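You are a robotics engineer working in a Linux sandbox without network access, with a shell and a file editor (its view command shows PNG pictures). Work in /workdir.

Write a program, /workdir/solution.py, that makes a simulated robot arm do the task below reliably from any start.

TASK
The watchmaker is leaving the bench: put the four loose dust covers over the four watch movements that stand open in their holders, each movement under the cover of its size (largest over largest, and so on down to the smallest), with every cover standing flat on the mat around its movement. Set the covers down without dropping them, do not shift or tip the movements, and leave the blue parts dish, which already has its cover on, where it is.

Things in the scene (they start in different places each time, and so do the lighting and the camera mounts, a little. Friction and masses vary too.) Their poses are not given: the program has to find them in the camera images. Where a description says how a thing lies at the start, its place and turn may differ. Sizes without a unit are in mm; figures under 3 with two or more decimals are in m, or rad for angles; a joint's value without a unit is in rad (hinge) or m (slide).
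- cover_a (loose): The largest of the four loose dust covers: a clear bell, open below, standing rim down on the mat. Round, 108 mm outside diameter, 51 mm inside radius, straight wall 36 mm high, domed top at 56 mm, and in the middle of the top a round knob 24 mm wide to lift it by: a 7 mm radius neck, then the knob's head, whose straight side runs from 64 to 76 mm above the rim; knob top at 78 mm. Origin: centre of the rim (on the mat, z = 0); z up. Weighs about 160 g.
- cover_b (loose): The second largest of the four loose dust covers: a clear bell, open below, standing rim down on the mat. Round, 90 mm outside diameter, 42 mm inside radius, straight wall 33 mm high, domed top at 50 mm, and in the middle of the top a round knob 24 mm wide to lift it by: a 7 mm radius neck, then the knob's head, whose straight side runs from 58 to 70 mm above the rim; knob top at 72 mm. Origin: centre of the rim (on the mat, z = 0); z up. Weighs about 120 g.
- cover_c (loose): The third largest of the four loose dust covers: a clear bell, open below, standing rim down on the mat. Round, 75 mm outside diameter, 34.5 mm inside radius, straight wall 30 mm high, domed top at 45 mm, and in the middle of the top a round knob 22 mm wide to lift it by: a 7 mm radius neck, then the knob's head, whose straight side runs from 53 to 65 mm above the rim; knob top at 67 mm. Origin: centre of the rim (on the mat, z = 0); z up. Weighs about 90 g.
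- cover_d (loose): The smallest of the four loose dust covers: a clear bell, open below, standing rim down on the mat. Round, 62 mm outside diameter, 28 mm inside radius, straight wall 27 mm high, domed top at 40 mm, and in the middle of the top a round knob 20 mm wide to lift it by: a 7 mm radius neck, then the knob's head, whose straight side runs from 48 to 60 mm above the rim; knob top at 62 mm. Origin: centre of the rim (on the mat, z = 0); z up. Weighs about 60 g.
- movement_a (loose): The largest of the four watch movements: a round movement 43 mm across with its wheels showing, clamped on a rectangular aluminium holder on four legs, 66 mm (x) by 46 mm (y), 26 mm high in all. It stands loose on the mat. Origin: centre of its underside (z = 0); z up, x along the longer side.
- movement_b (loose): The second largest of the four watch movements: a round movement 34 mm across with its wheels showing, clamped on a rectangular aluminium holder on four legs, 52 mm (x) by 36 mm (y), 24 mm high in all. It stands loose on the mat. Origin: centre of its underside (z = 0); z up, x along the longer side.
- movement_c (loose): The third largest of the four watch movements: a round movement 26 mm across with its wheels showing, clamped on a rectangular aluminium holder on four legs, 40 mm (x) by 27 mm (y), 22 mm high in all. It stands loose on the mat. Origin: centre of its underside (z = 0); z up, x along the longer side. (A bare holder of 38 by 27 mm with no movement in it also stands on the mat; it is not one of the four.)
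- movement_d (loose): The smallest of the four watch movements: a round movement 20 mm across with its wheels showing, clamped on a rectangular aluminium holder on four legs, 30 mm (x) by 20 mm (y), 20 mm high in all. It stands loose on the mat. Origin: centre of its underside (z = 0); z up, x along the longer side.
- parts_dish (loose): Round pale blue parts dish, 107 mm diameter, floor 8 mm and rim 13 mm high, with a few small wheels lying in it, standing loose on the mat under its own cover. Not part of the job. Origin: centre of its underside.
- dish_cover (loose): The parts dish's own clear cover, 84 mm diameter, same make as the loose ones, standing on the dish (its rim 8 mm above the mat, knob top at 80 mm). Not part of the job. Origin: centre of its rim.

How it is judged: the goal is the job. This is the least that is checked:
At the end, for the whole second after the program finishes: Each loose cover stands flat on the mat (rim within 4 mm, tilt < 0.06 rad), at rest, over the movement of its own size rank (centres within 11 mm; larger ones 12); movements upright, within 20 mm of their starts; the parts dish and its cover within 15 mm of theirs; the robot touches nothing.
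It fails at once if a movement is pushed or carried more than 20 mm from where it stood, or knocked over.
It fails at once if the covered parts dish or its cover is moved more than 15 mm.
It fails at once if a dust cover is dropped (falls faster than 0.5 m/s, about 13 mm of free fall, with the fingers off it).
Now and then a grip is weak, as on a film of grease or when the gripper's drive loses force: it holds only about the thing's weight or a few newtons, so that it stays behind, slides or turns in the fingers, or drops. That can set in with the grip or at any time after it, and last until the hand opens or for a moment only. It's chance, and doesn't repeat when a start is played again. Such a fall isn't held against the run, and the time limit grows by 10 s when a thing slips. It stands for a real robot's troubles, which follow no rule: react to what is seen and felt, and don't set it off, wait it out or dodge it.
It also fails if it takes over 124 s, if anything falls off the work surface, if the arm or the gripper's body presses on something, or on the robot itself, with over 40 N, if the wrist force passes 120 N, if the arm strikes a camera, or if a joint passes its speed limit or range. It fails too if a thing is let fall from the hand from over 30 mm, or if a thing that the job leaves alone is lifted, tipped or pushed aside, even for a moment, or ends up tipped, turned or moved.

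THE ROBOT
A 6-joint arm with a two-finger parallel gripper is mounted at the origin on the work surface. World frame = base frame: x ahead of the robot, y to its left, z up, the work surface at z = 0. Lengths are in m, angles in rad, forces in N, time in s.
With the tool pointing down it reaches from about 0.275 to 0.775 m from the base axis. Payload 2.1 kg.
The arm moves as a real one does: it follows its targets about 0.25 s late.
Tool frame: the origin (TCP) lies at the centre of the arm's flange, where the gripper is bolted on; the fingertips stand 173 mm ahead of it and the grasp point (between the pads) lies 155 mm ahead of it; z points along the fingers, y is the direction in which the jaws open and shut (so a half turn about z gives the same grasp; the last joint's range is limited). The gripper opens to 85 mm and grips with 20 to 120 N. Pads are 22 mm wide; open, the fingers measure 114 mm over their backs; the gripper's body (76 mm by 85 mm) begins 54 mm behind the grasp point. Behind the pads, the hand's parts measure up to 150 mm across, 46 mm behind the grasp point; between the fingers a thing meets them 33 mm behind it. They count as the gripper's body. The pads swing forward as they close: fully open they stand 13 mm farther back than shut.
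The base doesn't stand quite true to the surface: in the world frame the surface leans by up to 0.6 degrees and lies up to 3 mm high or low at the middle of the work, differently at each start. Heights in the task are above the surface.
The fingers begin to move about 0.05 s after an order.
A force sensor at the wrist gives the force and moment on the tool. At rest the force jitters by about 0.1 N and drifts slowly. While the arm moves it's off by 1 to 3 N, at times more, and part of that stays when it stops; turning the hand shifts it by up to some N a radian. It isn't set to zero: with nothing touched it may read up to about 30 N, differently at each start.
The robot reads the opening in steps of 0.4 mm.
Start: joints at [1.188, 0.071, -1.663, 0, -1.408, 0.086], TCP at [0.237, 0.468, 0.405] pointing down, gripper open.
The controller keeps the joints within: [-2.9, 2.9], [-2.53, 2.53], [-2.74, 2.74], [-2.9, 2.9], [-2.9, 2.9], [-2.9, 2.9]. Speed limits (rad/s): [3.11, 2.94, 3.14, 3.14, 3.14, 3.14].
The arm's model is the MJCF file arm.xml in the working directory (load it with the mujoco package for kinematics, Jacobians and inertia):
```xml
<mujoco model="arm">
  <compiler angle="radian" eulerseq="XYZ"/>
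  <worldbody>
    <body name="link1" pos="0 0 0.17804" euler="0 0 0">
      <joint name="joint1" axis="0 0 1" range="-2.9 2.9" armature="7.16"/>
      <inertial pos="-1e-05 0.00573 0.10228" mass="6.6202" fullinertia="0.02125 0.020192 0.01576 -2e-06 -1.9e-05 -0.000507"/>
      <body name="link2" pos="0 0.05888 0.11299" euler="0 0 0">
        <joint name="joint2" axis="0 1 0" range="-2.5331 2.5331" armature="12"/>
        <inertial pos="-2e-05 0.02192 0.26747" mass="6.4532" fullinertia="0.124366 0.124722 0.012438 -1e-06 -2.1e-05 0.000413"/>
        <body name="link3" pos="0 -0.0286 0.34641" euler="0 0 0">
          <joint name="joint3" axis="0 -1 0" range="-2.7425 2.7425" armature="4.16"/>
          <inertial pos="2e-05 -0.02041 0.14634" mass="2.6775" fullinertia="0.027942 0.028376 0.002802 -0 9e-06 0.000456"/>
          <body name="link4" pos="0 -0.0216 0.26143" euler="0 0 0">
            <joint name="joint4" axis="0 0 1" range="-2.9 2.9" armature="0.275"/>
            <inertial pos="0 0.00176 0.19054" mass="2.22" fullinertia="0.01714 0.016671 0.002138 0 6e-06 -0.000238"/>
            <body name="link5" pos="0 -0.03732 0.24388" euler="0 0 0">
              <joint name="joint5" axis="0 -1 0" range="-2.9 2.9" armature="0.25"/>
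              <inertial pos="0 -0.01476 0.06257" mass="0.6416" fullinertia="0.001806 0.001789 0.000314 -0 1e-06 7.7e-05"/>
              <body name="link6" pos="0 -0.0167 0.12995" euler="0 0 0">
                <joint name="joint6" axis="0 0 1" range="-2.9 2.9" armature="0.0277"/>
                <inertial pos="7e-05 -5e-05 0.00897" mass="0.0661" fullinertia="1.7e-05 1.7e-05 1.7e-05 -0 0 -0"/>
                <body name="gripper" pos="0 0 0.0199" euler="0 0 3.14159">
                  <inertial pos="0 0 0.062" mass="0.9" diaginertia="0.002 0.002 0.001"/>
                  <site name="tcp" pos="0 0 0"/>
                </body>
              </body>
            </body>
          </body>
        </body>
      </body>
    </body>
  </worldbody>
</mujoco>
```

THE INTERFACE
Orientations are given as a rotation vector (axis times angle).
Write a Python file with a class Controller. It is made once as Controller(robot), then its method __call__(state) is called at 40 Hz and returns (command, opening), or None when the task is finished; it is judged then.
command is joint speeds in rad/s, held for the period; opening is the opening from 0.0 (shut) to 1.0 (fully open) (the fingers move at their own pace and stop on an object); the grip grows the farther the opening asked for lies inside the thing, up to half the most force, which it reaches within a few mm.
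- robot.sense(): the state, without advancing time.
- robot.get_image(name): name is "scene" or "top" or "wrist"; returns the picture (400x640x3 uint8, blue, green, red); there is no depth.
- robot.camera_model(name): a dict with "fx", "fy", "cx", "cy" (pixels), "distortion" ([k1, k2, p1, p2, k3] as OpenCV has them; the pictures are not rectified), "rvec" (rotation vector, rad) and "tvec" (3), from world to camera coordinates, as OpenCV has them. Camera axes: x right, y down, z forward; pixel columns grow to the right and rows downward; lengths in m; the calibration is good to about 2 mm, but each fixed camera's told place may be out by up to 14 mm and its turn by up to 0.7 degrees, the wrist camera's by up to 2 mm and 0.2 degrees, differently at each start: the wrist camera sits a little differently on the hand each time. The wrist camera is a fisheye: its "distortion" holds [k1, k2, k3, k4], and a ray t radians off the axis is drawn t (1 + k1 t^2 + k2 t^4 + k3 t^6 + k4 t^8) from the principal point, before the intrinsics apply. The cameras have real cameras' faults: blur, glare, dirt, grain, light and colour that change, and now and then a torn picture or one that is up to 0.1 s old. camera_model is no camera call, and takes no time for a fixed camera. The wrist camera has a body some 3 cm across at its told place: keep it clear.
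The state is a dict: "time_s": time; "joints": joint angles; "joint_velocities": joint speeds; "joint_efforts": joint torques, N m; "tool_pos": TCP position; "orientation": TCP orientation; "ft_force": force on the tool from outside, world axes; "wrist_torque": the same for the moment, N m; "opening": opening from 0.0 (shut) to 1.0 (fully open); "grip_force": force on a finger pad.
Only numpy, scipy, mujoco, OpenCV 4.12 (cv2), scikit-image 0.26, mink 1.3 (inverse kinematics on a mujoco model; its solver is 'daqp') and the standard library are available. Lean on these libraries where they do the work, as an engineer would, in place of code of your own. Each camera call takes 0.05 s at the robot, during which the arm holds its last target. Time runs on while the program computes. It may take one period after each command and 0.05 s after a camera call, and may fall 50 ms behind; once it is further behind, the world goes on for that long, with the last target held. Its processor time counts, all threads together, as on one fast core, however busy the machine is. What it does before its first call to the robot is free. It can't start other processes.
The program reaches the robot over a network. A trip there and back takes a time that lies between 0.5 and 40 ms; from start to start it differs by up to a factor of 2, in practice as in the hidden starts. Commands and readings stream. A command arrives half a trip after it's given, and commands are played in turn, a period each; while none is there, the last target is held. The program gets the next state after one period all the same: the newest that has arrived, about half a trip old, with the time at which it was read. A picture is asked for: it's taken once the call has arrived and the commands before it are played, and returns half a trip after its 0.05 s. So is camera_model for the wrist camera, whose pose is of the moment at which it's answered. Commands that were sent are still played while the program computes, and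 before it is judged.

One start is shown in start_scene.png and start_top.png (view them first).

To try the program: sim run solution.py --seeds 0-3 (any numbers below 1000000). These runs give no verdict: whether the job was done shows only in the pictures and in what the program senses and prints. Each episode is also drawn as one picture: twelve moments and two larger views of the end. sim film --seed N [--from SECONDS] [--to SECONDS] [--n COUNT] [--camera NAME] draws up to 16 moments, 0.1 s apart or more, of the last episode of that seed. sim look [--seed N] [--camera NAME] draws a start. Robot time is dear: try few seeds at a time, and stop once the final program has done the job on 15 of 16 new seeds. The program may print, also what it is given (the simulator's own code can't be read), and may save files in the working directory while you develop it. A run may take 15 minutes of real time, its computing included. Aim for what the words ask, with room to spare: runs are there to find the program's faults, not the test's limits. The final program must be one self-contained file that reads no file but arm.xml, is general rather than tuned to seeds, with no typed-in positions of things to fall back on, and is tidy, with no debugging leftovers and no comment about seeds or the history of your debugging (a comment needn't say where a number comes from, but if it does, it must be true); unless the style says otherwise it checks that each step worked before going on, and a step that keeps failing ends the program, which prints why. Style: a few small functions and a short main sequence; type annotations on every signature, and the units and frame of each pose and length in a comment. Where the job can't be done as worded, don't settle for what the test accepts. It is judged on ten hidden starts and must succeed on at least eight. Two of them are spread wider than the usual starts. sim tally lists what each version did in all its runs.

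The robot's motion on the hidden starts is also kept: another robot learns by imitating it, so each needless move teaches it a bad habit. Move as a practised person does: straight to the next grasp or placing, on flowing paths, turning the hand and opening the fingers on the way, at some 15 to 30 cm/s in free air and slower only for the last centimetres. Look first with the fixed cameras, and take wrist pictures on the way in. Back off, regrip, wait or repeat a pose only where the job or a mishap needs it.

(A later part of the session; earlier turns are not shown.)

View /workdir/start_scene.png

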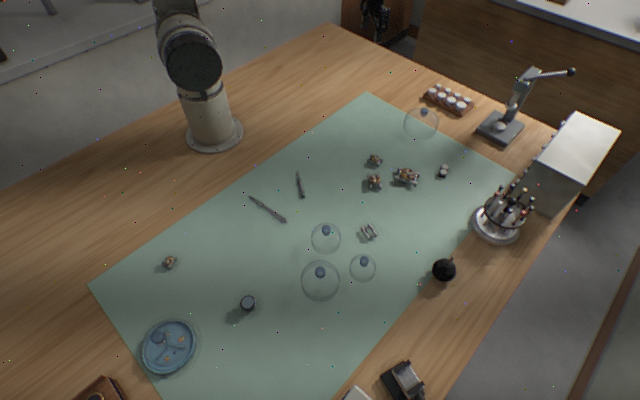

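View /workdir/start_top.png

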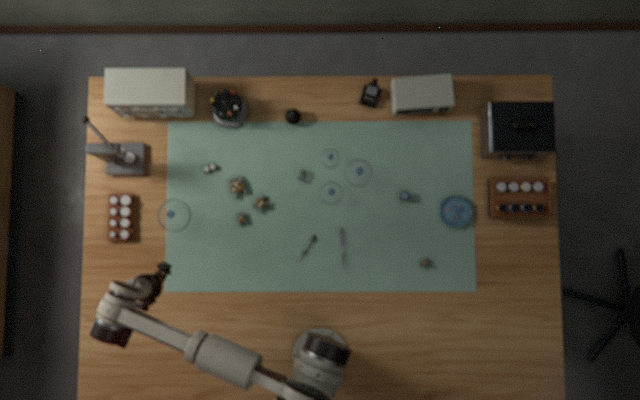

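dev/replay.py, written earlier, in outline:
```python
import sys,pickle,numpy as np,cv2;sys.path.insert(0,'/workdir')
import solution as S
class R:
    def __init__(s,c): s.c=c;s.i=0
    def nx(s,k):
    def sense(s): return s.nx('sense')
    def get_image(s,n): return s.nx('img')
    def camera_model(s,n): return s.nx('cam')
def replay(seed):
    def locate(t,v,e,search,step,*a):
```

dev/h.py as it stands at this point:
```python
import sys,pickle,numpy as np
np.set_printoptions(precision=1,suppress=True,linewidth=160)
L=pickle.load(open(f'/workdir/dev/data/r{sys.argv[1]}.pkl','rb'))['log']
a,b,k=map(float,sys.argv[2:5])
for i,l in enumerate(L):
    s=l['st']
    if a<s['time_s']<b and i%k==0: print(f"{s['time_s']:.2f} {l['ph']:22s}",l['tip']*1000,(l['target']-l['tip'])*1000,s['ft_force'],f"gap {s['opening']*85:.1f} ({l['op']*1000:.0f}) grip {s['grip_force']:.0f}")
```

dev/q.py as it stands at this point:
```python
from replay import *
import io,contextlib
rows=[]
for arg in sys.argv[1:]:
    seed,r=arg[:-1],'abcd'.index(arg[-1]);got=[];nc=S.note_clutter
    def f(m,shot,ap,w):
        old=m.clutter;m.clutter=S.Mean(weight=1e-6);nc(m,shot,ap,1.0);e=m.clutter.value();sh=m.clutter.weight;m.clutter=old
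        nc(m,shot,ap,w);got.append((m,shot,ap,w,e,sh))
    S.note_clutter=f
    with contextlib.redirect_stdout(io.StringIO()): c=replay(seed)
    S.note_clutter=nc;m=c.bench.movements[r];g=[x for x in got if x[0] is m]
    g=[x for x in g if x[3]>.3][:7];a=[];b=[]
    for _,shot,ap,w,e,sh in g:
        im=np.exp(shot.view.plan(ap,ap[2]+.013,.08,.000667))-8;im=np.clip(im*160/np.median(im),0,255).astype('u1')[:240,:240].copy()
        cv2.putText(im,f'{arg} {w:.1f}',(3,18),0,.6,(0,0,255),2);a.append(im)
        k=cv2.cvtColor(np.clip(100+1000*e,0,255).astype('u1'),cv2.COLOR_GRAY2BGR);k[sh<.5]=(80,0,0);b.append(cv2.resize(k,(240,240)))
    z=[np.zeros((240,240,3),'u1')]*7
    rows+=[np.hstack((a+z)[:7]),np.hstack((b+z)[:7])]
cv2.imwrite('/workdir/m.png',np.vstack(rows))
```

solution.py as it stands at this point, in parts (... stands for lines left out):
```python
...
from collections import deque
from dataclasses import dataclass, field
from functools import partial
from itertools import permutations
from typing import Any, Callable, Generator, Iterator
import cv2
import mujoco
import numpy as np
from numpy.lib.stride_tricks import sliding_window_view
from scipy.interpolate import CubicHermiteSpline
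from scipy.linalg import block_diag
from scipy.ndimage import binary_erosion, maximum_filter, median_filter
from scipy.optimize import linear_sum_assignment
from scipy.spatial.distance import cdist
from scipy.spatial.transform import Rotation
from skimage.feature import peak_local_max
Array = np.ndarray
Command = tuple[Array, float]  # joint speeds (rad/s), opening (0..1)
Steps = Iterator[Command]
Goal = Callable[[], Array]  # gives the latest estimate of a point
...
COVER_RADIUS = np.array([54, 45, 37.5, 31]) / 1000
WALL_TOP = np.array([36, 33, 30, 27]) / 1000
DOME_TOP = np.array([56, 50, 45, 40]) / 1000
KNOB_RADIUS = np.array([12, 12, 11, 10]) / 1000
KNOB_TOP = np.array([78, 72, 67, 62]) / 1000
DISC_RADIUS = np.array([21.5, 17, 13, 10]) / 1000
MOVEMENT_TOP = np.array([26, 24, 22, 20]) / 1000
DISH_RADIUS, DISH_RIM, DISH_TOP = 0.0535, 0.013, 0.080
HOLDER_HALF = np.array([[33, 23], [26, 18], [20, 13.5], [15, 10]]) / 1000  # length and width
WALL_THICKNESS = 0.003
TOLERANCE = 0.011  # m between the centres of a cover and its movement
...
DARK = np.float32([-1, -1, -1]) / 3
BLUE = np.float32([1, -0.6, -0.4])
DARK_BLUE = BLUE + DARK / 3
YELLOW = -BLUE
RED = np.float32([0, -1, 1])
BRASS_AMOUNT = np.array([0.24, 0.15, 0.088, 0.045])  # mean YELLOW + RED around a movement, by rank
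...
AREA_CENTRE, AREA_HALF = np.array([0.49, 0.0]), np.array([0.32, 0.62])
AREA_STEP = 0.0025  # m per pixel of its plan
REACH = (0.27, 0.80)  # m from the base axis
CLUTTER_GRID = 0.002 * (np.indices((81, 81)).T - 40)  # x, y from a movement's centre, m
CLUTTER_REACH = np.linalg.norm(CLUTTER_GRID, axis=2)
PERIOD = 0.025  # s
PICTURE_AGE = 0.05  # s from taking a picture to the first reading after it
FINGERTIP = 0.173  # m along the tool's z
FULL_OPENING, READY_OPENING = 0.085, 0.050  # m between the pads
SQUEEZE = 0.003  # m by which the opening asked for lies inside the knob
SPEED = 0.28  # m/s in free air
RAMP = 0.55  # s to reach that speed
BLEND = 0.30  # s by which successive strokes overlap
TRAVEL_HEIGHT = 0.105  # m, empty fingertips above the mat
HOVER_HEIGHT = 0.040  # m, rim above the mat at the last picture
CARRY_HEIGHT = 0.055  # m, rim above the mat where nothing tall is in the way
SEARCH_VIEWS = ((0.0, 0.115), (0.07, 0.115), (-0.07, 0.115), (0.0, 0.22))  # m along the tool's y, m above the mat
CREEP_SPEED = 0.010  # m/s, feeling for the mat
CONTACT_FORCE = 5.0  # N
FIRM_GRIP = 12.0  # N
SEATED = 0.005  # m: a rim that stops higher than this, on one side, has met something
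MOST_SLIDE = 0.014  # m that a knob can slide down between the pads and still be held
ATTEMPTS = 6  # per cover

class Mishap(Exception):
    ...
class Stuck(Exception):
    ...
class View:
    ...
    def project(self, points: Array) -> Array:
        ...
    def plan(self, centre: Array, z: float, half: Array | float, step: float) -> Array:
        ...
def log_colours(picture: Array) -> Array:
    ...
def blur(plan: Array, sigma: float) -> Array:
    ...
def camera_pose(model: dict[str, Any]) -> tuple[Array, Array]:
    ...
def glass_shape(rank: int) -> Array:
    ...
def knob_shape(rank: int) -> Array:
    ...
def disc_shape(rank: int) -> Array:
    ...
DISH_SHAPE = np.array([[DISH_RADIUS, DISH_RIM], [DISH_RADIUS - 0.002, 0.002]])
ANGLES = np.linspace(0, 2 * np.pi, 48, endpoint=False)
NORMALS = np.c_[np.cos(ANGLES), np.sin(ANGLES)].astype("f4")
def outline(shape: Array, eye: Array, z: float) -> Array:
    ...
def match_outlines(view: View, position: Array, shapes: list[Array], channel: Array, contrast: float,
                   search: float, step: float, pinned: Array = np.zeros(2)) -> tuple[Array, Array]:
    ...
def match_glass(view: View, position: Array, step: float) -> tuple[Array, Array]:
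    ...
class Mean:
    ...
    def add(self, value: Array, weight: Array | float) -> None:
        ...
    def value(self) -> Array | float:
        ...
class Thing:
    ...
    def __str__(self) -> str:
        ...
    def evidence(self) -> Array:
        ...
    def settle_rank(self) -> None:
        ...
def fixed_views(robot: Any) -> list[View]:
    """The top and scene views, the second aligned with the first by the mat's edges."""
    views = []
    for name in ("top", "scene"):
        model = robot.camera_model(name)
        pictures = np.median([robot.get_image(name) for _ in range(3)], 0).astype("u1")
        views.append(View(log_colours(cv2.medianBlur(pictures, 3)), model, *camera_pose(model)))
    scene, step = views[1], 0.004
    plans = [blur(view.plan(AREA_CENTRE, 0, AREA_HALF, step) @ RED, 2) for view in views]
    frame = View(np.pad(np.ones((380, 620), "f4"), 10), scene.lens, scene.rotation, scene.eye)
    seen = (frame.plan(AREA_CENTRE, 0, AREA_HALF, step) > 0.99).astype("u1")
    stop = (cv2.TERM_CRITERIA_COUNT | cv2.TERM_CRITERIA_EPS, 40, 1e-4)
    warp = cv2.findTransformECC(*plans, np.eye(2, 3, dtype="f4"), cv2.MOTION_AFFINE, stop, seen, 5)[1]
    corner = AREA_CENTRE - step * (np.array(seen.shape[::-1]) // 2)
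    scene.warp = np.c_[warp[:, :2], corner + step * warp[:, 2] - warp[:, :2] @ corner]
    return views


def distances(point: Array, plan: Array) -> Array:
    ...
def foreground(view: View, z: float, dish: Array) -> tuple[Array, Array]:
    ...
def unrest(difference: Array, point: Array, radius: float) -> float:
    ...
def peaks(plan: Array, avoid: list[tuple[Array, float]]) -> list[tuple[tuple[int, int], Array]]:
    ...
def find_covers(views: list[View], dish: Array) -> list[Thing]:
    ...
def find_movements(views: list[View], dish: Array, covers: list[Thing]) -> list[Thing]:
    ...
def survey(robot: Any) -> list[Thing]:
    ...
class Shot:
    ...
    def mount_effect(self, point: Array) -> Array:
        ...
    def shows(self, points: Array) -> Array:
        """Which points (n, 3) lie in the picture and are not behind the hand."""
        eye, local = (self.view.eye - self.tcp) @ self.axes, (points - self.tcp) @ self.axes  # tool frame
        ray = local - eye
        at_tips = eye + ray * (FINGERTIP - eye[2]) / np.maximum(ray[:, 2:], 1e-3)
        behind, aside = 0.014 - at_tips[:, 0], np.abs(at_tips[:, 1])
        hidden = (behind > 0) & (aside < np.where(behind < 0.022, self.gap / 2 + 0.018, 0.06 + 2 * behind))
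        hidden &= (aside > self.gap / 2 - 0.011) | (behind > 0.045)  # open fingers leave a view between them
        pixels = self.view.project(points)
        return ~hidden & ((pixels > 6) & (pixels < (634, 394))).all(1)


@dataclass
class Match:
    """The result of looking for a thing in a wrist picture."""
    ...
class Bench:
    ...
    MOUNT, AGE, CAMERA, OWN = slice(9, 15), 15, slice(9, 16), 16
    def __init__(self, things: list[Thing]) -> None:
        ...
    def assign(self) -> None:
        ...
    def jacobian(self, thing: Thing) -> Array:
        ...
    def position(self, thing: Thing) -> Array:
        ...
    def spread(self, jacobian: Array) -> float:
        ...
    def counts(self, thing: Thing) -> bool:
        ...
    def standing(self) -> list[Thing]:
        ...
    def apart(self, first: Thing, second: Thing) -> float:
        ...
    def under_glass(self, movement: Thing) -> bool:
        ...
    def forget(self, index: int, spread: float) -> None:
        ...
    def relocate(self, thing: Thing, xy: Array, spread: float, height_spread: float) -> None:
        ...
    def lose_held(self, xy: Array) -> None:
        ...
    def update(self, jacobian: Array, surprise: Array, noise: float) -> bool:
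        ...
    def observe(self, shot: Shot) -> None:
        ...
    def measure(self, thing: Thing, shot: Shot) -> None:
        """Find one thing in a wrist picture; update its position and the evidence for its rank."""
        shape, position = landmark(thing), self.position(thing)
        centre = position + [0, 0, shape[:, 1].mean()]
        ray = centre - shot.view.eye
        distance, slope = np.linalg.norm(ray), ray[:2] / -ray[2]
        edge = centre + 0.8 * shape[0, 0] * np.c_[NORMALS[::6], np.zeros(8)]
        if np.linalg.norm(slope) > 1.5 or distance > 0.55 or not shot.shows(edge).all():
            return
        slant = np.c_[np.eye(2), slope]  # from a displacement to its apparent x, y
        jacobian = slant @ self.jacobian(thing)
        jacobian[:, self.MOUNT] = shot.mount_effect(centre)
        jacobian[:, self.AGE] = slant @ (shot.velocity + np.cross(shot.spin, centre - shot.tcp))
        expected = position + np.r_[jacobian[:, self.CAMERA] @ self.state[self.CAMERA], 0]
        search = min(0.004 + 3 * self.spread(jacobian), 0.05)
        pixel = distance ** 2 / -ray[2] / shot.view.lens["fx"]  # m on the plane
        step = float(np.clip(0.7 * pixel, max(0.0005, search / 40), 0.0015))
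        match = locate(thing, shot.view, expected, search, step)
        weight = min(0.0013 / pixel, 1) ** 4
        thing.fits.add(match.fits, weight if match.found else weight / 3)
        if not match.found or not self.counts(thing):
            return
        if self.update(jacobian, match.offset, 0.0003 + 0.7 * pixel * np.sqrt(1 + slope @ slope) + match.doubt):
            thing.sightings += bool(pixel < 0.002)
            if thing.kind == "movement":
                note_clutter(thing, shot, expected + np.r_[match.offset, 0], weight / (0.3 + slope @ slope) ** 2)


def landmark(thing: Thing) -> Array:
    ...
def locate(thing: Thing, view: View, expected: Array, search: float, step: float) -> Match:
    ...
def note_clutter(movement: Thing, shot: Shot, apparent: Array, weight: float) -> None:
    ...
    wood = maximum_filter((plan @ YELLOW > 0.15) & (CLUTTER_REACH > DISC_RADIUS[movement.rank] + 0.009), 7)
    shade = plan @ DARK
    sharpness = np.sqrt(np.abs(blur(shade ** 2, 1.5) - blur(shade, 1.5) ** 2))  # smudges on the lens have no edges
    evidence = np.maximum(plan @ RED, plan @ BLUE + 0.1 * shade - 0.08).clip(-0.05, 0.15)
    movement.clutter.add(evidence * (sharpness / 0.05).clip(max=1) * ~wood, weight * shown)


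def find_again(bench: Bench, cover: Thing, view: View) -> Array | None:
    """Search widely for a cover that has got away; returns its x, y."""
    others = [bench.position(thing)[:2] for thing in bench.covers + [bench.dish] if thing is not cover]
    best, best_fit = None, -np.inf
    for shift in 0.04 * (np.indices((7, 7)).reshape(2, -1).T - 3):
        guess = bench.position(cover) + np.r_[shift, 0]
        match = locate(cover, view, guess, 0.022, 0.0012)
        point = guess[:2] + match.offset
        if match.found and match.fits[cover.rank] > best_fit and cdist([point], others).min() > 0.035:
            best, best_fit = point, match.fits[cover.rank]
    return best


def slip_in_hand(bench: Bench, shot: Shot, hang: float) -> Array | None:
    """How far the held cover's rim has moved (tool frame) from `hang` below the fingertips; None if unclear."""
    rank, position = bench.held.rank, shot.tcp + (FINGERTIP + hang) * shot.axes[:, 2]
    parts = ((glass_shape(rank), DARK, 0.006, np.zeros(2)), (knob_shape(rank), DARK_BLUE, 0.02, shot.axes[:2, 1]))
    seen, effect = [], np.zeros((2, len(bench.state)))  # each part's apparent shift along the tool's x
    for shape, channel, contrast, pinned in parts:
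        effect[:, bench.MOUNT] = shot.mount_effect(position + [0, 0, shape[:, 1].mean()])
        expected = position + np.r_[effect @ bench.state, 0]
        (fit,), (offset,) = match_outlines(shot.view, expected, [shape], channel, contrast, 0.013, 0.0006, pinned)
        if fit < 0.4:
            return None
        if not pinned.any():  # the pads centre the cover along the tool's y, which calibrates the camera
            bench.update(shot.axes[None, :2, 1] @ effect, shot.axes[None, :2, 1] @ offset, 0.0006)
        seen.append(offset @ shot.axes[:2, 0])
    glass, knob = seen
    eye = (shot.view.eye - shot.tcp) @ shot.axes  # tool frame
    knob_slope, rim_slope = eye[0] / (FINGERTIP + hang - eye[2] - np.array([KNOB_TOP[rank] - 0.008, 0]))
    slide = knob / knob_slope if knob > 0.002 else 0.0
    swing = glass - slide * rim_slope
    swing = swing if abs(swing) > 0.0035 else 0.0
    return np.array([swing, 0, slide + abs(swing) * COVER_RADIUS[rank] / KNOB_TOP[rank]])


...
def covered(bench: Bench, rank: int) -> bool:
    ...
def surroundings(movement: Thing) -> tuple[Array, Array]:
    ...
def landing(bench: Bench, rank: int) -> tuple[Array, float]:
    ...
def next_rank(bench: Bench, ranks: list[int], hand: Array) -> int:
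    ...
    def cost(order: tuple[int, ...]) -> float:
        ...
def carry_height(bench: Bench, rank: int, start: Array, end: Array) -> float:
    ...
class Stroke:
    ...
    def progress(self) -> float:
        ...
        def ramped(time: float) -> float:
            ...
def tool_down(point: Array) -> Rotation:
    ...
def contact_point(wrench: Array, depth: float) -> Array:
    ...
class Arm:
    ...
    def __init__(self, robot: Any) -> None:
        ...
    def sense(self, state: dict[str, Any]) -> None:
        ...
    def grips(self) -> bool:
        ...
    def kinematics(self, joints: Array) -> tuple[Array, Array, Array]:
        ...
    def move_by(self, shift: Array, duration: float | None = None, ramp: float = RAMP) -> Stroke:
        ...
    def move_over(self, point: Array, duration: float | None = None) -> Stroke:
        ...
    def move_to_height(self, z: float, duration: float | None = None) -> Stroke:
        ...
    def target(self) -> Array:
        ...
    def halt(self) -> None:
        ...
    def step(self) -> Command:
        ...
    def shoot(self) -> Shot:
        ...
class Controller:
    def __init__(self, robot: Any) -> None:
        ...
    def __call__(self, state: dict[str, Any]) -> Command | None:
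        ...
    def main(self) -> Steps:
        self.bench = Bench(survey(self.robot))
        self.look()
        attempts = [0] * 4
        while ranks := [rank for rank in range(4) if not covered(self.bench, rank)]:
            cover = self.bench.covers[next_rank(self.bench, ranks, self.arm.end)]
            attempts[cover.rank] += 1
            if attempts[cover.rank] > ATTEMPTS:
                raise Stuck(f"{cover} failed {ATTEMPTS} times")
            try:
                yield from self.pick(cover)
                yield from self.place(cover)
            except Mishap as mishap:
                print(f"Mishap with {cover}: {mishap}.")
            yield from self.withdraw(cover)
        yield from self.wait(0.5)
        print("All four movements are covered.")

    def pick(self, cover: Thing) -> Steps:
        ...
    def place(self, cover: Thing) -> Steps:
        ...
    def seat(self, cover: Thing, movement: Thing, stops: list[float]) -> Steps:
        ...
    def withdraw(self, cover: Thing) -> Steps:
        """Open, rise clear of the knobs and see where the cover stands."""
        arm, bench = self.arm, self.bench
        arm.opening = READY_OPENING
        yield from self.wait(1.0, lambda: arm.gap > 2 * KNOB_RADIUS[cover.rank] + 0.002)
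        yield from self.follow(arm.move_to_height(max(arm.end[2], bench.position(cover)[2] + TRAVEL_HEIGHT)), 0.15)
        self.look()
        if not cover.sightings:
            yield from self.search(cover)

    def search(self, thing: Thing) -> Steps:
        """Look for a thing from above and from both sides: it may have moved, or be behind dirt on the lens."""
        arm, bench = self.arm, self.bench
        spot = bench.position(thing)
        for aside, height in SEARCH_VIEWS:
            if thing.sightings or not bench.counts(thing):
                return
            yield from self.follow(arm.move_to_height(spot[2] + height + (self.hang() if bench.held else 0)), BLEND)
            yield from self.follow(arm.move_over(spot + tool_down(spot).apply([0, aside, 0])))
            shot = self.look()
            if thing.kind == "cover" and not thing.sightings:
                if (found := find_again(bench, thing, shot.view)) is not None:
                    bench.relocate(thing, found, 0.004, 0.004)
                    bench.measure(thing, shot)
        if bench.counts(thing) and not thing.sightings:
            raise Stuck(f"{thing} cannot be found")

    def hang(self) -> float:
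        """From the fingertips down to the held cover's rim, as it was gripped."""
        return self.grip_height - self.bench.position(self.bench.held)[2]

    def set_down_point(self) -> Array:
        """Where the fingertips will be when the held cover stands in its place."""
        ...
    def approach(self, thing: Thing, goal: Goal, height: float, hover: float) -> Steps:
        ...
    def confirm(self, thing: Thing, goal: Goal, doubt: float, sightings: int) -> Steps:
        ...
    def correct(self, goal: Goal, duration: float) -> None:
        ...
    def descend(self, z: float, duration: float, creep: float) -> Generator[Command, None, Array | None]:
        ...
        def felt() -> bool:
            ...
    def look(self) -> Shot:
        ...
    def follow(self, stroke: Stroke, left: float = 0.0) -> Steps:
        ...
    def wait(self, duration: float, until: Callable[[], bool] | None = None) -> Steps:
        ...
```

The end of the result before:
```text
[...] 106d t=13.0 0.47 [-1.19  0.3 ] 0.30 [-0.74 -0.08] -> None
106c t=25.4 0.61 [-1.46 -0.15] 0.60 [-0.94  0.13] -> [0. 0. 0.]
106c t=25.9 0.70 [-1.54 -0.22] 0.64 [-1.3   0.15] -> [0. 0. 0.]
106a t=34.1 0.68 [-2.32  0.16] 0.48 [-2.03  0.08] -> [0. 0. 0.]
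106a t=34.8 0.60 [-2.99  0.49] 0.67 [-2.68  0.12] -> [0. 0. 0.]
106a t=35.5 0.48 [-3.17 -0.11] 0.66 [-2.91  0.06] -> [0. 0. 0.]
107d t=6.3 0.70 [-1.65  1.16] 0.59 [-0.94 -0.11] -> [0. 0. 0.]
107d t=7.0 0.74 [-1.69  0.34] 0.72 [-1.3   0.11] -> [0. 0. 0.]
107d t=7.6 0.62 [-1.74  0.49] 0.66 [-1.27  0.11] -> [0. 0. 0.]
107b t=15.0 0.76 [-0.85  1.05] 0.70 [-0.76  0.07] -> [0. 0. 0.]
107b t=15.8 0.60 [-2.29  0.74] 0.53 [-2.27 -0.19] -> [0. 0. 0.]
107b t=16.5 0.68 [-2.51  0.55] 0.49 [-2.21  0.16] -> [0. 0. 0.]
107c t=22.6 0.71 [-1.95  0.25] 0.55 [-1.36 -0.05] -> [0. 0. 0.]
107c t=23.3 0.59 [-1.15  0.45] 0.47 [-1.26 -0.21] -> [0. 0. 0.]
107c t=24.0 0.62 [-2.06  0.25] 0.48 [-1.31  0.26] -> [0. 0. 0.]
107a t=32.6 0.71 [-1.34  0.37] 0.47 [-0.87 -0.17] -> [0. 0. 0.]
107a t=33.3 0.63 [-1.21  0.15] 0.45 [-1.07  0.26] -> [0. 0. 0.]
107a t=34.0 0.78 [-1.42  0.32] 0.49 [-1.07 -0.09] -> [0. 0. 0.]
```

```bash
cd /workdir && python - <<'P'
s=open('solution.py').read()
def rep(a,b):
    global s
    assert s.count(a)==1,(s.count(a),a)
    s=s.replace(a,b)
rep("if fit < 0.4:","if fit < 0.35:")
rep("swing = glass - slide * rim_slope","swing = glass - (slide * rim_slope if slide else knob)")
open('solution.py','w').write(s)
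P
cat > dev/inject.py <<'P'

# exercise the search paths: hide one movement from the matcher for a while, and misplace one cover's estimate
_loc=locate;_st=dict(blind=True,n=0,views=0)
def locate(t,*a):
    m=_loc(t,*a)
    if _st['blind'] and t.kind=='movement' and t.rank==_st.get('rank',t.rank): m.found=False;m.fits=m.fits*0
    return m
_pick,_wd,_search,_look=Controller.pick,Controller.withdraw,Controller.search,Controller.look
def pick(s,c):
    _st.setdefault('rank',c.rank);yield from _pick(s,c)
def wd(s,c):
    _st['n']+=1
    if _st['n']==2: print('misplacing',c);s.bench.relocate(c,s.bench.position(c)[:2]+[.05,-.07],.015,.004)
    yield from _wd(s,c)
def search(s,t):
    print('search',t,s.arm.state['time_s']);_st['in']=True;yield from _search(s,t);print('found',s.bench.position(t),s.arm.state['time_s']);_st['in']=False
def look(s):
    if _st.get('in'):
        _st['views']+=1
        if _st['views']==2: _st['blind']=False
    return _look(s)
Controller.pick,Controller.withdraw,Controller.search,Controller.look=pick,wd,search,look
P
cat solution.py dev/inject.py dev/tail.py > dev/injected.py; sim run dev/injected.py --seeds 112
```

```text
seed 112: ran (27.89 s, 0.92 s of it while the program computed)
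  peaks (forces smoothed over 0.04 s; joint_speed as a share of its limit): {'wrist_N': 32.15, 'joint_speed': 0.2}
  printed:
    search movement a 7.3167
    found [ 0.4386889   0.14129064 -0.00267694] 9.625
    Mishap with cover a: movement a had to be searched for.
    down 0 4.7 offset [0.1 0. ] gap 70.7 lever 0.07 slip [0. 0. 0.]
    down 1 0.0 offset [ 0.2 -0.2] gap 55.7 lever 0.2 slip [0. 0. 0.]
    misplacing cover b
    search cover b 20.6667
    Stopped: cover b cannot be found.
    dev/data/r_1799221406877938573.pkl
seed 112 drawn, picture: /workdir/pics/film_54_112.png
1 run
```

```bash
cd /workdir && mv dev/data/r_*.pkl dev/data/r112i.pkl && cat > dev/t.py <<'P'
import sys;sys.path.insert(0,'/workdir/dev');import replay as R,types,numpy as np,cv2
M=types.ModuleType('m');sys.modules['m']=M;exec(open('/workdir/solution.py').read()+open('/workdir/dev/inject.py').read(),M.__dict__);R.S=M
fa=M.find_again;ims=[];me=M.Bench.measure
def f(b,c,v):
    r=fa(b,c,v);print('find',b.position(c),r,b.position(b.movements[c.rank]));ims.append(np.clip(np.exp(v.image)-8,0,255).astype('u1'));return r
def g(b,t,shot):
    me(b,t,shot)
    if ims and t.kind=='cover' and t.rank==1: print(' meas',b.position(t),t.sightings,t.fits.value())
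M.find_again=f;M.Bench.measure=g;R.replay('112i');cv2.imwrite('/workdir/m.png',np.vstack([np.hstack(ims[:2]),np.hstack(ims[2:4])]))
P
python dev/t.py
```

View /workdir/m.png

```text
search movement a 7.3167
found [ 0.44  0.14 -0.  ] 9.625
Mishap with cover a: movement a had to be searched for.
down 0 4.7 offset [0.1 0. ] gap 70.7 lever 0.07 slip [0. 0. 0.]
down 1 0.0 offset [ 0.2 -0.2] gap 55.7 lever 0.2 slip [0. 0. 0.]
misplacing cover b
search cover b 20.6667
find [ 0.48 -0.3  -0.  ] [ 0.46 -0.27] [ 0.43 -0.23 -0.  ]
 meas [ 0.46 -0.27 -0.  ] 0 [-0.38  0.37 -0.64 -0.46]
 meas [ 0.46 -0.27 -0.  ] 0 [-0.38  0.37 -0.64 -0.46]
find [ 0.46 -0.27 -0.  ] [ 0.45 -0.29] [ 0.43 -0.23 -0.  ]
 meas [ 0.45 -0.29 -0.  ] 0 [-0.38  0.37 -0.64 -0.46]
 meas [ 0.45 -0.29 -0.  ] 0 [-0.38  0.37 -0.64 -0.46]
find [ 0.45 -0.29 -0.  ] [ 0.43 -0.23] [ 0.43 -0.23 -0.  ]
 meas [ 0.43 -0.23 -0.  ] 0 [-0.38  0.37 -0.64 -0.46]
 meas [ 0.43 -0.23 -0.  ] 0 [-0.38  0.37 -0.64 -0.46]
find [ 0.43 -0.23 -0.  ] [ 0.43 -0.23] [ 0.43 -0.23 -0.  ]
 meas [ 0.43 -0.23 -0.  ] 0 [-0.38  0.37 -0.64 -0.46]
Stopped: cover b cannot be found.
```

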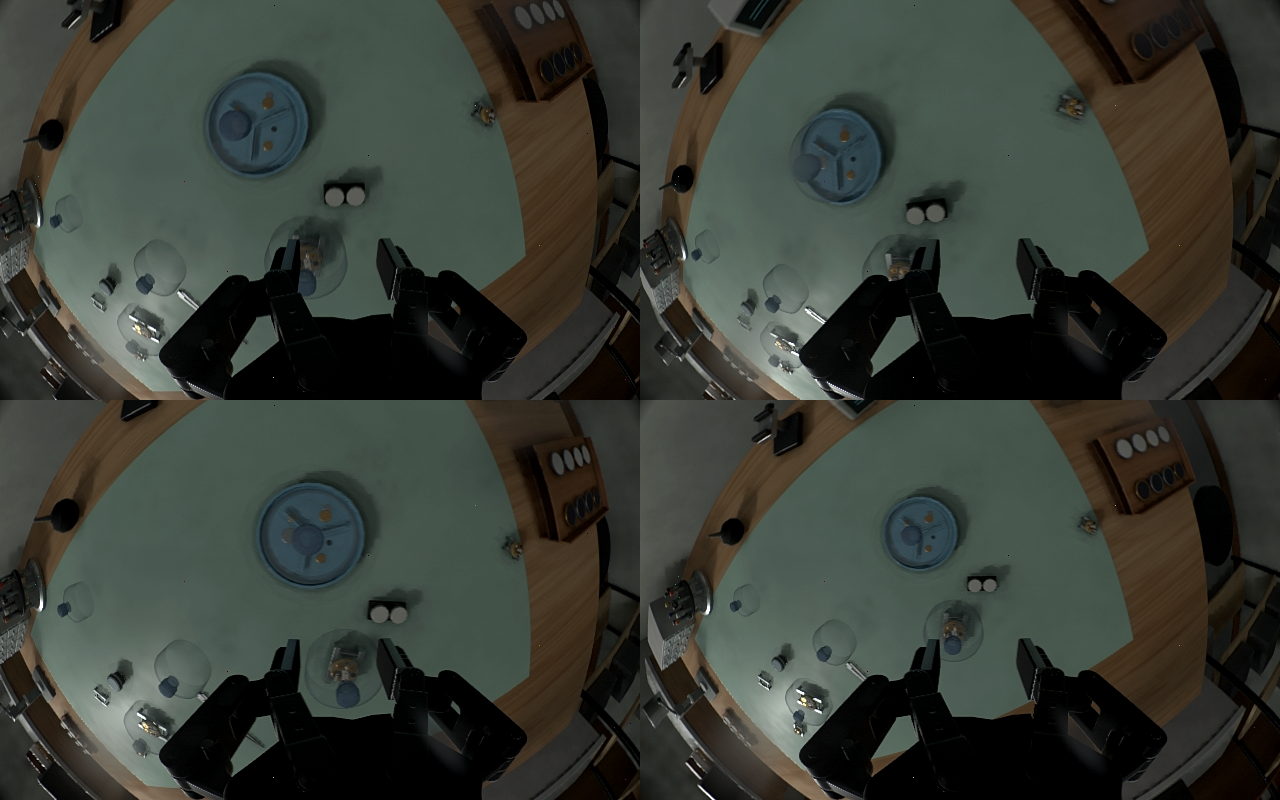

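```bash
cd /workdir && python - <<'P'
s=open('solution.py').read()
def rep(a,b):
    global s
    assert s.count(a)==1,(s.count(a),a)
    s=s.replace(a,b)
rep('''SEARCH_VIEWS = ((0.0, 0.115), (0.07, 0.115), (-0.07, 0.115), (0.0, 0.22))  # m along the tool's y, m above the mat
''','''# Where the fingertips look for a lost thing from: back towards the base, aside, and above it, m.
SEARCH_VIEWS = ((0.07, 0.0, 0.12), (0.07, 0.08, 0.12), (0.07, -0.08, 0.12), (0.15, 0.0, 0.22))
''')
i=s.index('    def search(self');j=s.index('    def hang(self')
s=s[:i]+'''    def search(self, thing: Thing) -> Steps:
        """Look for a thing from several sides: it may have moved, or be behind the hand or dirt on the lens."""
        arm, bench = self.arm, self.bench
        for back, aside, height in SEARCH_VIEWS:
            spot = bench.position(thing)
            back = min(back, np.linalg.norm(spot[:2]) - REACH[0] - 0.02)
            yield from self.follow(arm.move_to_height(spot[2] + height + (self.hang() if bench.held else 0)), BLEND)
            yield from self.follow(arm.move_over(spot + tool_down(spot).apply([-back, aside, 0])))
            shot = self.look()
            if thing.kind == "cover" and not thing.sightings and (found := find_again(bench, thing, shot)) is not None:
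                bench.relocate(thing, found, 0.004, 0.004)
                bench.measure(thing, shot)
            if thing.sightings or not bench.counts(thing):
                return
        raise Stuck(f"{thing} cannot be found")

'''+s[j:]
rep('''        if not cover.sightings:
            yield from self.search(cover)''','''        if bench.counts(cover) and not cover.sightings:
            yield from self.search(cover)''')
i=s.index('def find_again(');j=s.index('def slip_in_hand(')
s=s[:i]+'''def find_again(bench: Bench, cover: Thing, shot: Shot) -> Array | None:
    """Search widely for a cover that has got away; returns its x, y."""
    others = [bench.position(thing)[:2] for thing in bench.covers + [bench.dish] if thing is not cover]
    best, best_fit = None, -0.1
    for shift in 0.04 * (np.indices((7, 7)).reshape(2, -1).T - 3):
        guess = bench.position(cover) + np.r_[shift, 0]
        match = locate(cover, shot.view, guess, 0.022, 0.0012)
        point = guess + np.r_[match.offset, 0]
        alone = cdist([point[:2]], others).min() > 0.035
        if match.found and match.fits[cover.rank] > best_fit and alone and shot.faces(point, landmark(cover)):
            best, best_fit = point[:2], match.fits[cover.rank]
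    return best


'''+s[j:]
rep('''        edge = centre + 0.8 * shape[0, 0] * np.c_[NORMALS[::6], np.zeros(8)]
        if np.linalg.norm(slope) > 1.5 or distance > 0.55 or not shot.shows(edge).all():
''','''        if np.linalg.norm(slope) > 1.5 or distance > 0.55 or not shot.faces(position, shape):
''')
rep('''(pixels < (634, 394))).all(1)
''','''(pixels < (634, 394))).all(1)

    def faces(self, position: Array, shape: Array) -> bool:
        """Whether a round shape is in full view."""
        return self.shows(position + np.c_[0.8 * shape[0, 0] * NORMALS[::6], np.full(8, shape[:, 1].mean())]).all()
''')
open('solution.py','w').write(s)
P
cat solution.py dev/inject.py dev/tail.py > dev/injected.py; sim run dev/injected.py --seeds 112,113
```

```text
seed 112: ran (44.19 s, 0.62 s of it while the program computed)
  peaks (forces smoothed over 0.04 s; joint_speed as a share of its limit): {'wrist_N': 23.34, 'joint_speed': 0.23}
  printed:
    search movement a 7.3167
    found [ 0.43812854  0.14110297 -0.0028814 ] 9.9
    Mishap with cover a: movement a had to be searched for.
    down 0 0.1 offset [0.2 0.1] gap 70.9 lever 0.22 slip [0. 0. 0.]
    down 1 0.8 offset [ 0.2 -0.2] gap 56.1 lever 0.24 slip [0. 0. 0.]
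    misplacing cover b
    search cover b 21.3583
    found [ 0.42994491 -0.22913111 -0.00104538] 23.7
    down 2 -1.8 offset [0.2 0.2] gap 65.2 lever 0.18 slip [0. 0. 0.]
    down 3 1.9 offset [ 0.1 -0.2] gap 171.2 lever 0.49 slip [0. 0. 0.]
    All four movements are covered.
    dev/data/r_1799221593204689175.pkl
seed 113: ran (45.26 s, 0.49 s of it while the program computed)
  peaks (forces smoothed over 0.04 s; joint_speed as a share of its limit): {'wrist_N': 27.08, 'joint_speed': 0.29}
  printed:
    search movement d 9.5083
    found [0.42257655 0.3660517  0.00086027] 12.0917
    Mishap with cover d: movement d had to be searched for.
    down 3 0.6 offset [0.2 0.1] gap 46.5 lever 0.22 slip [0. 0. 0.]
    Mishap with cover b: it slipped from the fingers.
    misplacing cover b
    search cover b 19.9417
    found [0.60237585 0.22676901 0.00116501] 21.1833
    down 1 0.6 offset [ 0.2 -0. ] gap 115.7 lever 0.05 slip [0. 0. 0.]
    down 0 0.3 offset [ 0.2 -0.1] gap 12.0 lever 0.06 slip [0. 0. 0.]
    down 2 0.2 offset [ 0.1 -0.2] gap 142.1 lever 0.07 slip [0. 0. 0.]
    All four movements are covered.
    dev/data/r_1799221628125920772.pkl
seed 112 drawn, picture: /workdir/pics/film_56_112.png
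seed 113 drawn, picture: /workdir/pics/film_56_113.png
2 run
```

```bash
cd /workdir && rm -f dev/data/r_*.pkl && python - <<'P'
import re
s=open('solution.py').read()
def rep(a,b):
    global s
    assert s.count(a)==1,(s.count(a),a)
    s=s.replace(a,b)
s=re.sub(r'        print\("down".*\n','',s)
rep('''        print("All four movements are covered.")''','''        offsets = [round(1000 * self.bench.apart(*pair)) for pair in zip(self.bench.covers, self.bench.movements)]
        print(f"All four movements are covered; from the largest down, {offsets} mm off centre.")''')
rep('''    warp = cv2.findTransformECC(*plans, np.eye(2, 3, dtype="f4"), cv2.MOTION_AFFINE, stop, seen, 5)[1]
''','''    try:
        warp = cv2.findTransformECC(*plans, np.eye(2, 3, dtype="f4"), cv2.MOTION_AFFINE, stop, seen, 5)[1]
    except cv2.error:  # no alignment was found, so the told calibration has to do
        return views
''')
open('solution.py','w').write(s)
import ast
t=ast.parse(s)
for n in ast.walk(t):
    if isinstance(n,ast.FunctionDef):
        if n.returns is None or any(a.annotation is None and a.arg!='self' for a in n.args.args): print('ann',n.name)
names=[x.id for n in t.body if isinstance(n,ast.Assign) for tg in n.targets for x in ast.walk(tg) if isinstance(x,ast.Name)]+[a.asname or a.name for n in t.body if isinstance(n,(ast.Import,ast.ImportFrom)) for a in n.names]+[n.name for n in ast.walk(t) if isinstance(n,ast.FunctionDef)]
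for n in names:
    if len(re.findall(r'\b'+n+r'\b',s))<2: print('unused',n)
for i,l in enumerate(s.splitlines()):
    if len(l)>120: print('long',i+1,len(l))
P
grep -n "print(" solution.py; wc -l solution.py; sed -n 28,85p solution.py; python dev/g.py | tail -5
```

```text
unused __str__
unused __call__
778:            print(f"Stopped: {reason}.")
794:                print(f"Mishap with {cover}: {mishap}.")
798:        print(f"All four movements are covered; from the largest down, {offsets} mm off centre.")
831:                print(f"Mishap with {cover}: {mishap}.")
970 solution.py
Goal = Callable[[], Array]  # gives the latest estimate of a point

# Sizes by rank, m; heights are above the thing's underside.
COVER_RADIUS = np.array([54, 45, 37.5, 31]) / 1000
WALL_TOP = np.array([36, 33, 30, 27]) / 1000
DOME_TOP = np.array([56, 50, 45, 40]) / 1000
KNOB_RADIUS = np.array([12, 12, 11, 10]) / 1000
KNOB_TOP = np.array([78, 72, 67, 62]) / 1000
DISC_RADIUS = np.array([21.5, 17, 13, 10]) / 1000
MOVEMENT_TOP = np.array([26, 24, 22, 20]) / 1000
DISH_RADIUS, DISH_RIM, DISH_TOP = 0.0535, 0.013, 0.080
HOLDER_HALF = np.array([[33, 23], [26, 18], [20, 13.5], [15, 10]]) / 1000  # length and width
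WALL_THICKNESS = 0.003
TOLERANCE = 0.011  # m between the centres of a cover and its movement

# Colour channels, as weights on the logarithms of blue, green and red.
DARK = np.float32([-1, -1, -1]) / 3
BLUE = np.float32([1, -0.6, -0.4])
DARK_BLUE = BLUE + DARK / 3
YELLOW = -BLUE
RED = np.float32([0, -1, 1])
BRASS_AMOUNT = np.array([0.24, 0.15, 0.088, 0.045])  # mean YELLOW + RED around a movement, by rank

# The area in front of the robot that the fixed cameras search: centre and half size, m.
AREA_CENTRE, AREA_HALF = np.array([0.49, 0.0]), np.array([0.32, 0.62])
AREA_STEP = 0.0025  # m per pixel of its plan
REACH = (0.27, 0.80)  # m from the base axis
CLUTTER_GRID = 0.002 * (np.indices((81, 81)).T - 40)  # x, y from a movement's centre, m
CLUTTER_REACH = np.linalg.norm(CLUTTER_GRID, axis=2)

PERIOD = 0.025  # s
PICTURE_AGE = 0.05  # s from taking a picture to the first reading after it
FINGERTIP = 0.173  # m along the tool's z
FULL_OPENING, READY_OPENING = 0.085, 0.050  # m between the pads
SQUEEZE = 0.003  # m by which the opening asked for lies inside the knob
SPEED = 0.28  # m/s in free air
RAMP = 0.55  # s to reach that speed
BLEND = 0.30  # s by which successive strokes overlap
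TRAVEL_HEIGHT = 0.105  # m, empty fingertips above the mat
HOVER_HEIGHT = 0.040  # m, rim above the mat at the last picture
CARRY_HEIGHT = 0.055  # m, rim above the mat where nothing tall is in the way
# Where the fingertips look for a lost thing from: back towards the base, aside, and above it, m.
SEARCH_VIEWS = ((0.07, 0.0, 0.12), (0.07, 0.08, 0.12), (0.07, -0.08, 0.12), (0.15, 0.0, 0.22))
CREEP_SPEED = 0.010  # m/s, feeling for the mat
CONTACT_FORCE = 5.0  # N
FIRM_GRIP = 12.0  # N
SEATED = 0.005  # m: a rim that stops higher than this, on one side, has met something
MOST_SLIDE = 0.014  # m that a knob can slide down between the pads and still be held
ATTEMPTS = 6  # per cover


class Mishap(Exception):
    """A step did not work; it may be tried again."""


class Stuck(Exception):
    """The job cannot go on."""

20 0.52 [5.3 5.1 4.6 4.3] [12.   8.3  8.3 10.3] [-6.] [4.  4.  4.  1.8] [2.7 2.5 1.8 1.8] [-0.5 -4.  -4.5]
21 0.5 [4.8 4.4 3.8 2.8] [8.3 5.3 7.6 3.6] [-0.8] [3.9 3.9 3.8 3.6] [3.3 2.8 2.8 3.9] [-0.6 -3.8 -4.5]
22 0.5 [4.9 4.7 4.3 3.7] [11.4 10.2  7.2  7.2] [-4.4] [4.  4.  3.9 3.6] [2.  2.  3.7 4. ] [-0.3 -2.  -2.1]
23 0.5 [5.2 5.1 5.  4.4] [12.1 11.3  8.2  5.7] [-1.3] [4.  4.  4.  3.6] [2.3 2.4 2.3 1.9] [ 1.6 -2.5 -3.8]
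24 0.48 [5.4 5.2 5.2 2.7] [9.1 7.  9.1 6.8] [-1.8] [4.  4.  3.9 3.6] [2.3 2.3 2.4 3.6] [ 0.  -2.6 -3.5]
```

```bash
cd /workdir && cp solution.py dev/sol_prev.py && md5sum solution.py && sim run solution.py --seeds 200-203
```

```text
46aa2c90ccd83f9282de8f6d2f48978d  solution.py
seed 200: ran (39.03 s, 0.25 s of it while the program computed)
  peaks (forces smoothed over 0.04 s; joint_speed as a share of its limit): {'wrist_N': 20.35, 'joint_speed': 0.24}
  printed:
    Mishap with cover b: it slipped from the fingers.
    All four movements are covered; from the largest down, [1, 1, 1, 1] mm off centre.
seed 201: ran (38.63 s, 0.23 s of it while the program computed)
  peaks (forces smoothed over 0.04 s; joint_speed as a share of its limit): {'wrist_N': 27.43, 'joint_speed': 0.28}
  printed:
    Mishap with cover d: it slipped from the fingers.
    All four movements are covered; from the largest down, [3, 0, 1, 0] mm off centre.
seed 202: ran (34.95 s, 0.35 s of it while the program computed)
  peaks (forces smoothed over 0.04 s; joint_speed as a share of its limit): {'wrist_N': 19.72, 'joint_speed': 0.24}
  printed:
    All four movements are covered; from the largest down, [0, 8, 1, 0] mm off centre.
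seed 203: ran (37.53 s, 0.34 s of it while the program computed)
  peaks (forces smoothed over 0.04 s; joint_speed as a share of its limit): {'wrist_N': 19.8, 'joint_speed': 0.32}
  printed:
    All four movements are covered; from the largest down, [6, 3, 1, 3] mm off centre.
seed 200 drawn, picture: /workdir/pics/film_60_200.png
seed 201 drawn, picture: /workdir/pics/film_60_201.png
seed 202 drawn, picture: /workdir/pics/film_60_202.png
seed 203 drawn, picture: /workdir/pics/film_60_203.png
4 run
```

View /workdir/pics/film_60_203.png

```bash
cd /workdir && python -c "
import cv2;print(cv2.imread('pics/film_60_203.png').shape)"; sim film --help
```

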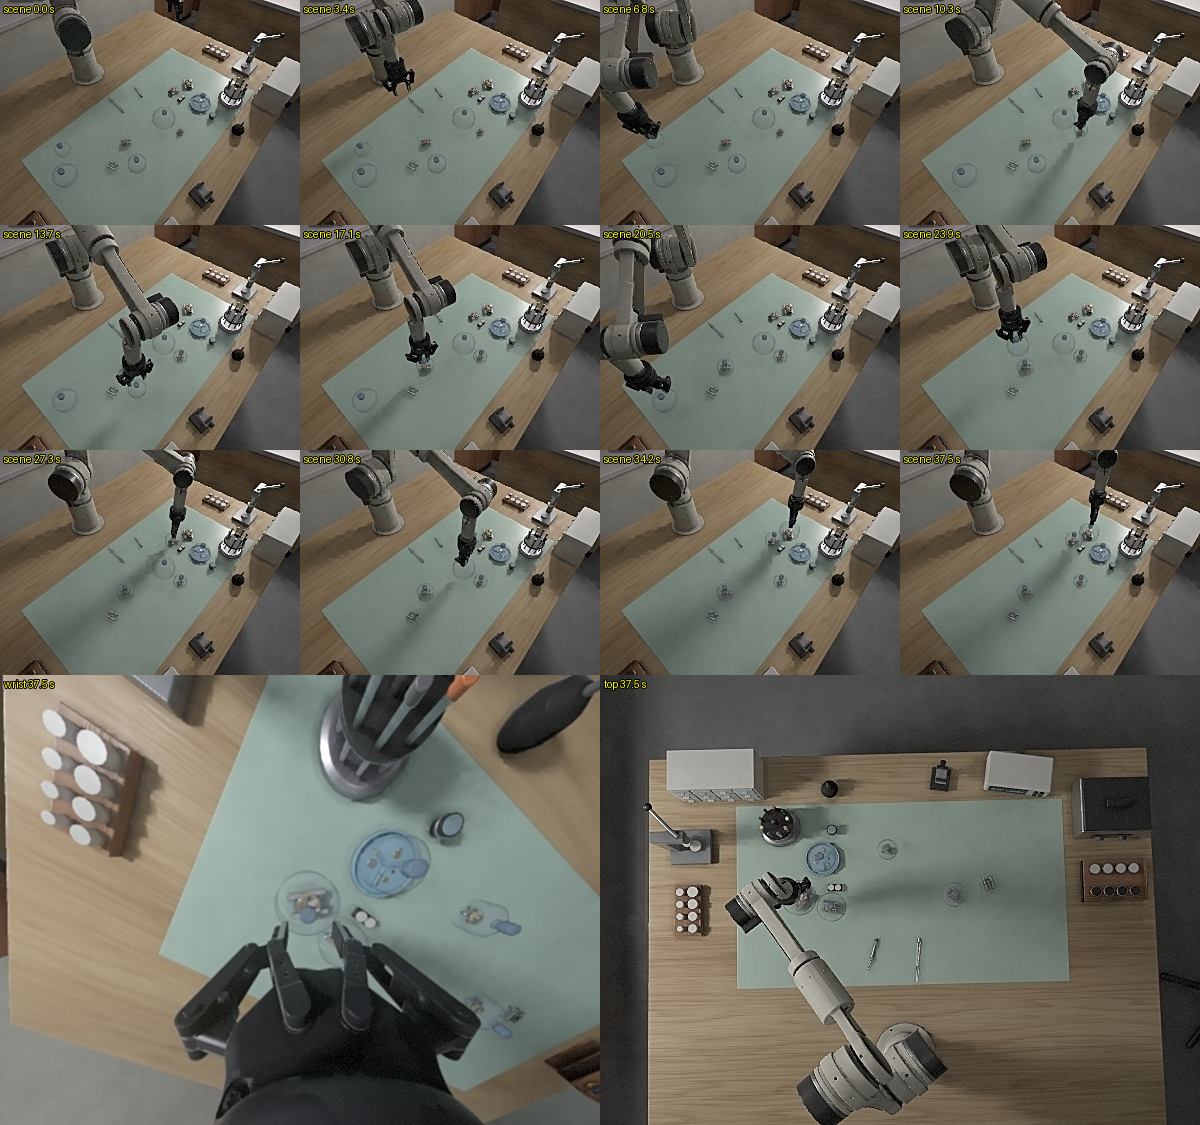

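```text
(1125, 1200, 3)
usage: sim film [-h] [--seed SEED] [--from START] [--to STOP] [--n N]
                [--camera CAMERA]

options:
  -h, --help       show this help message and exit
  --seed SEED
  --from START
  --to STOP
  --n N
  --camera CAMERA
```

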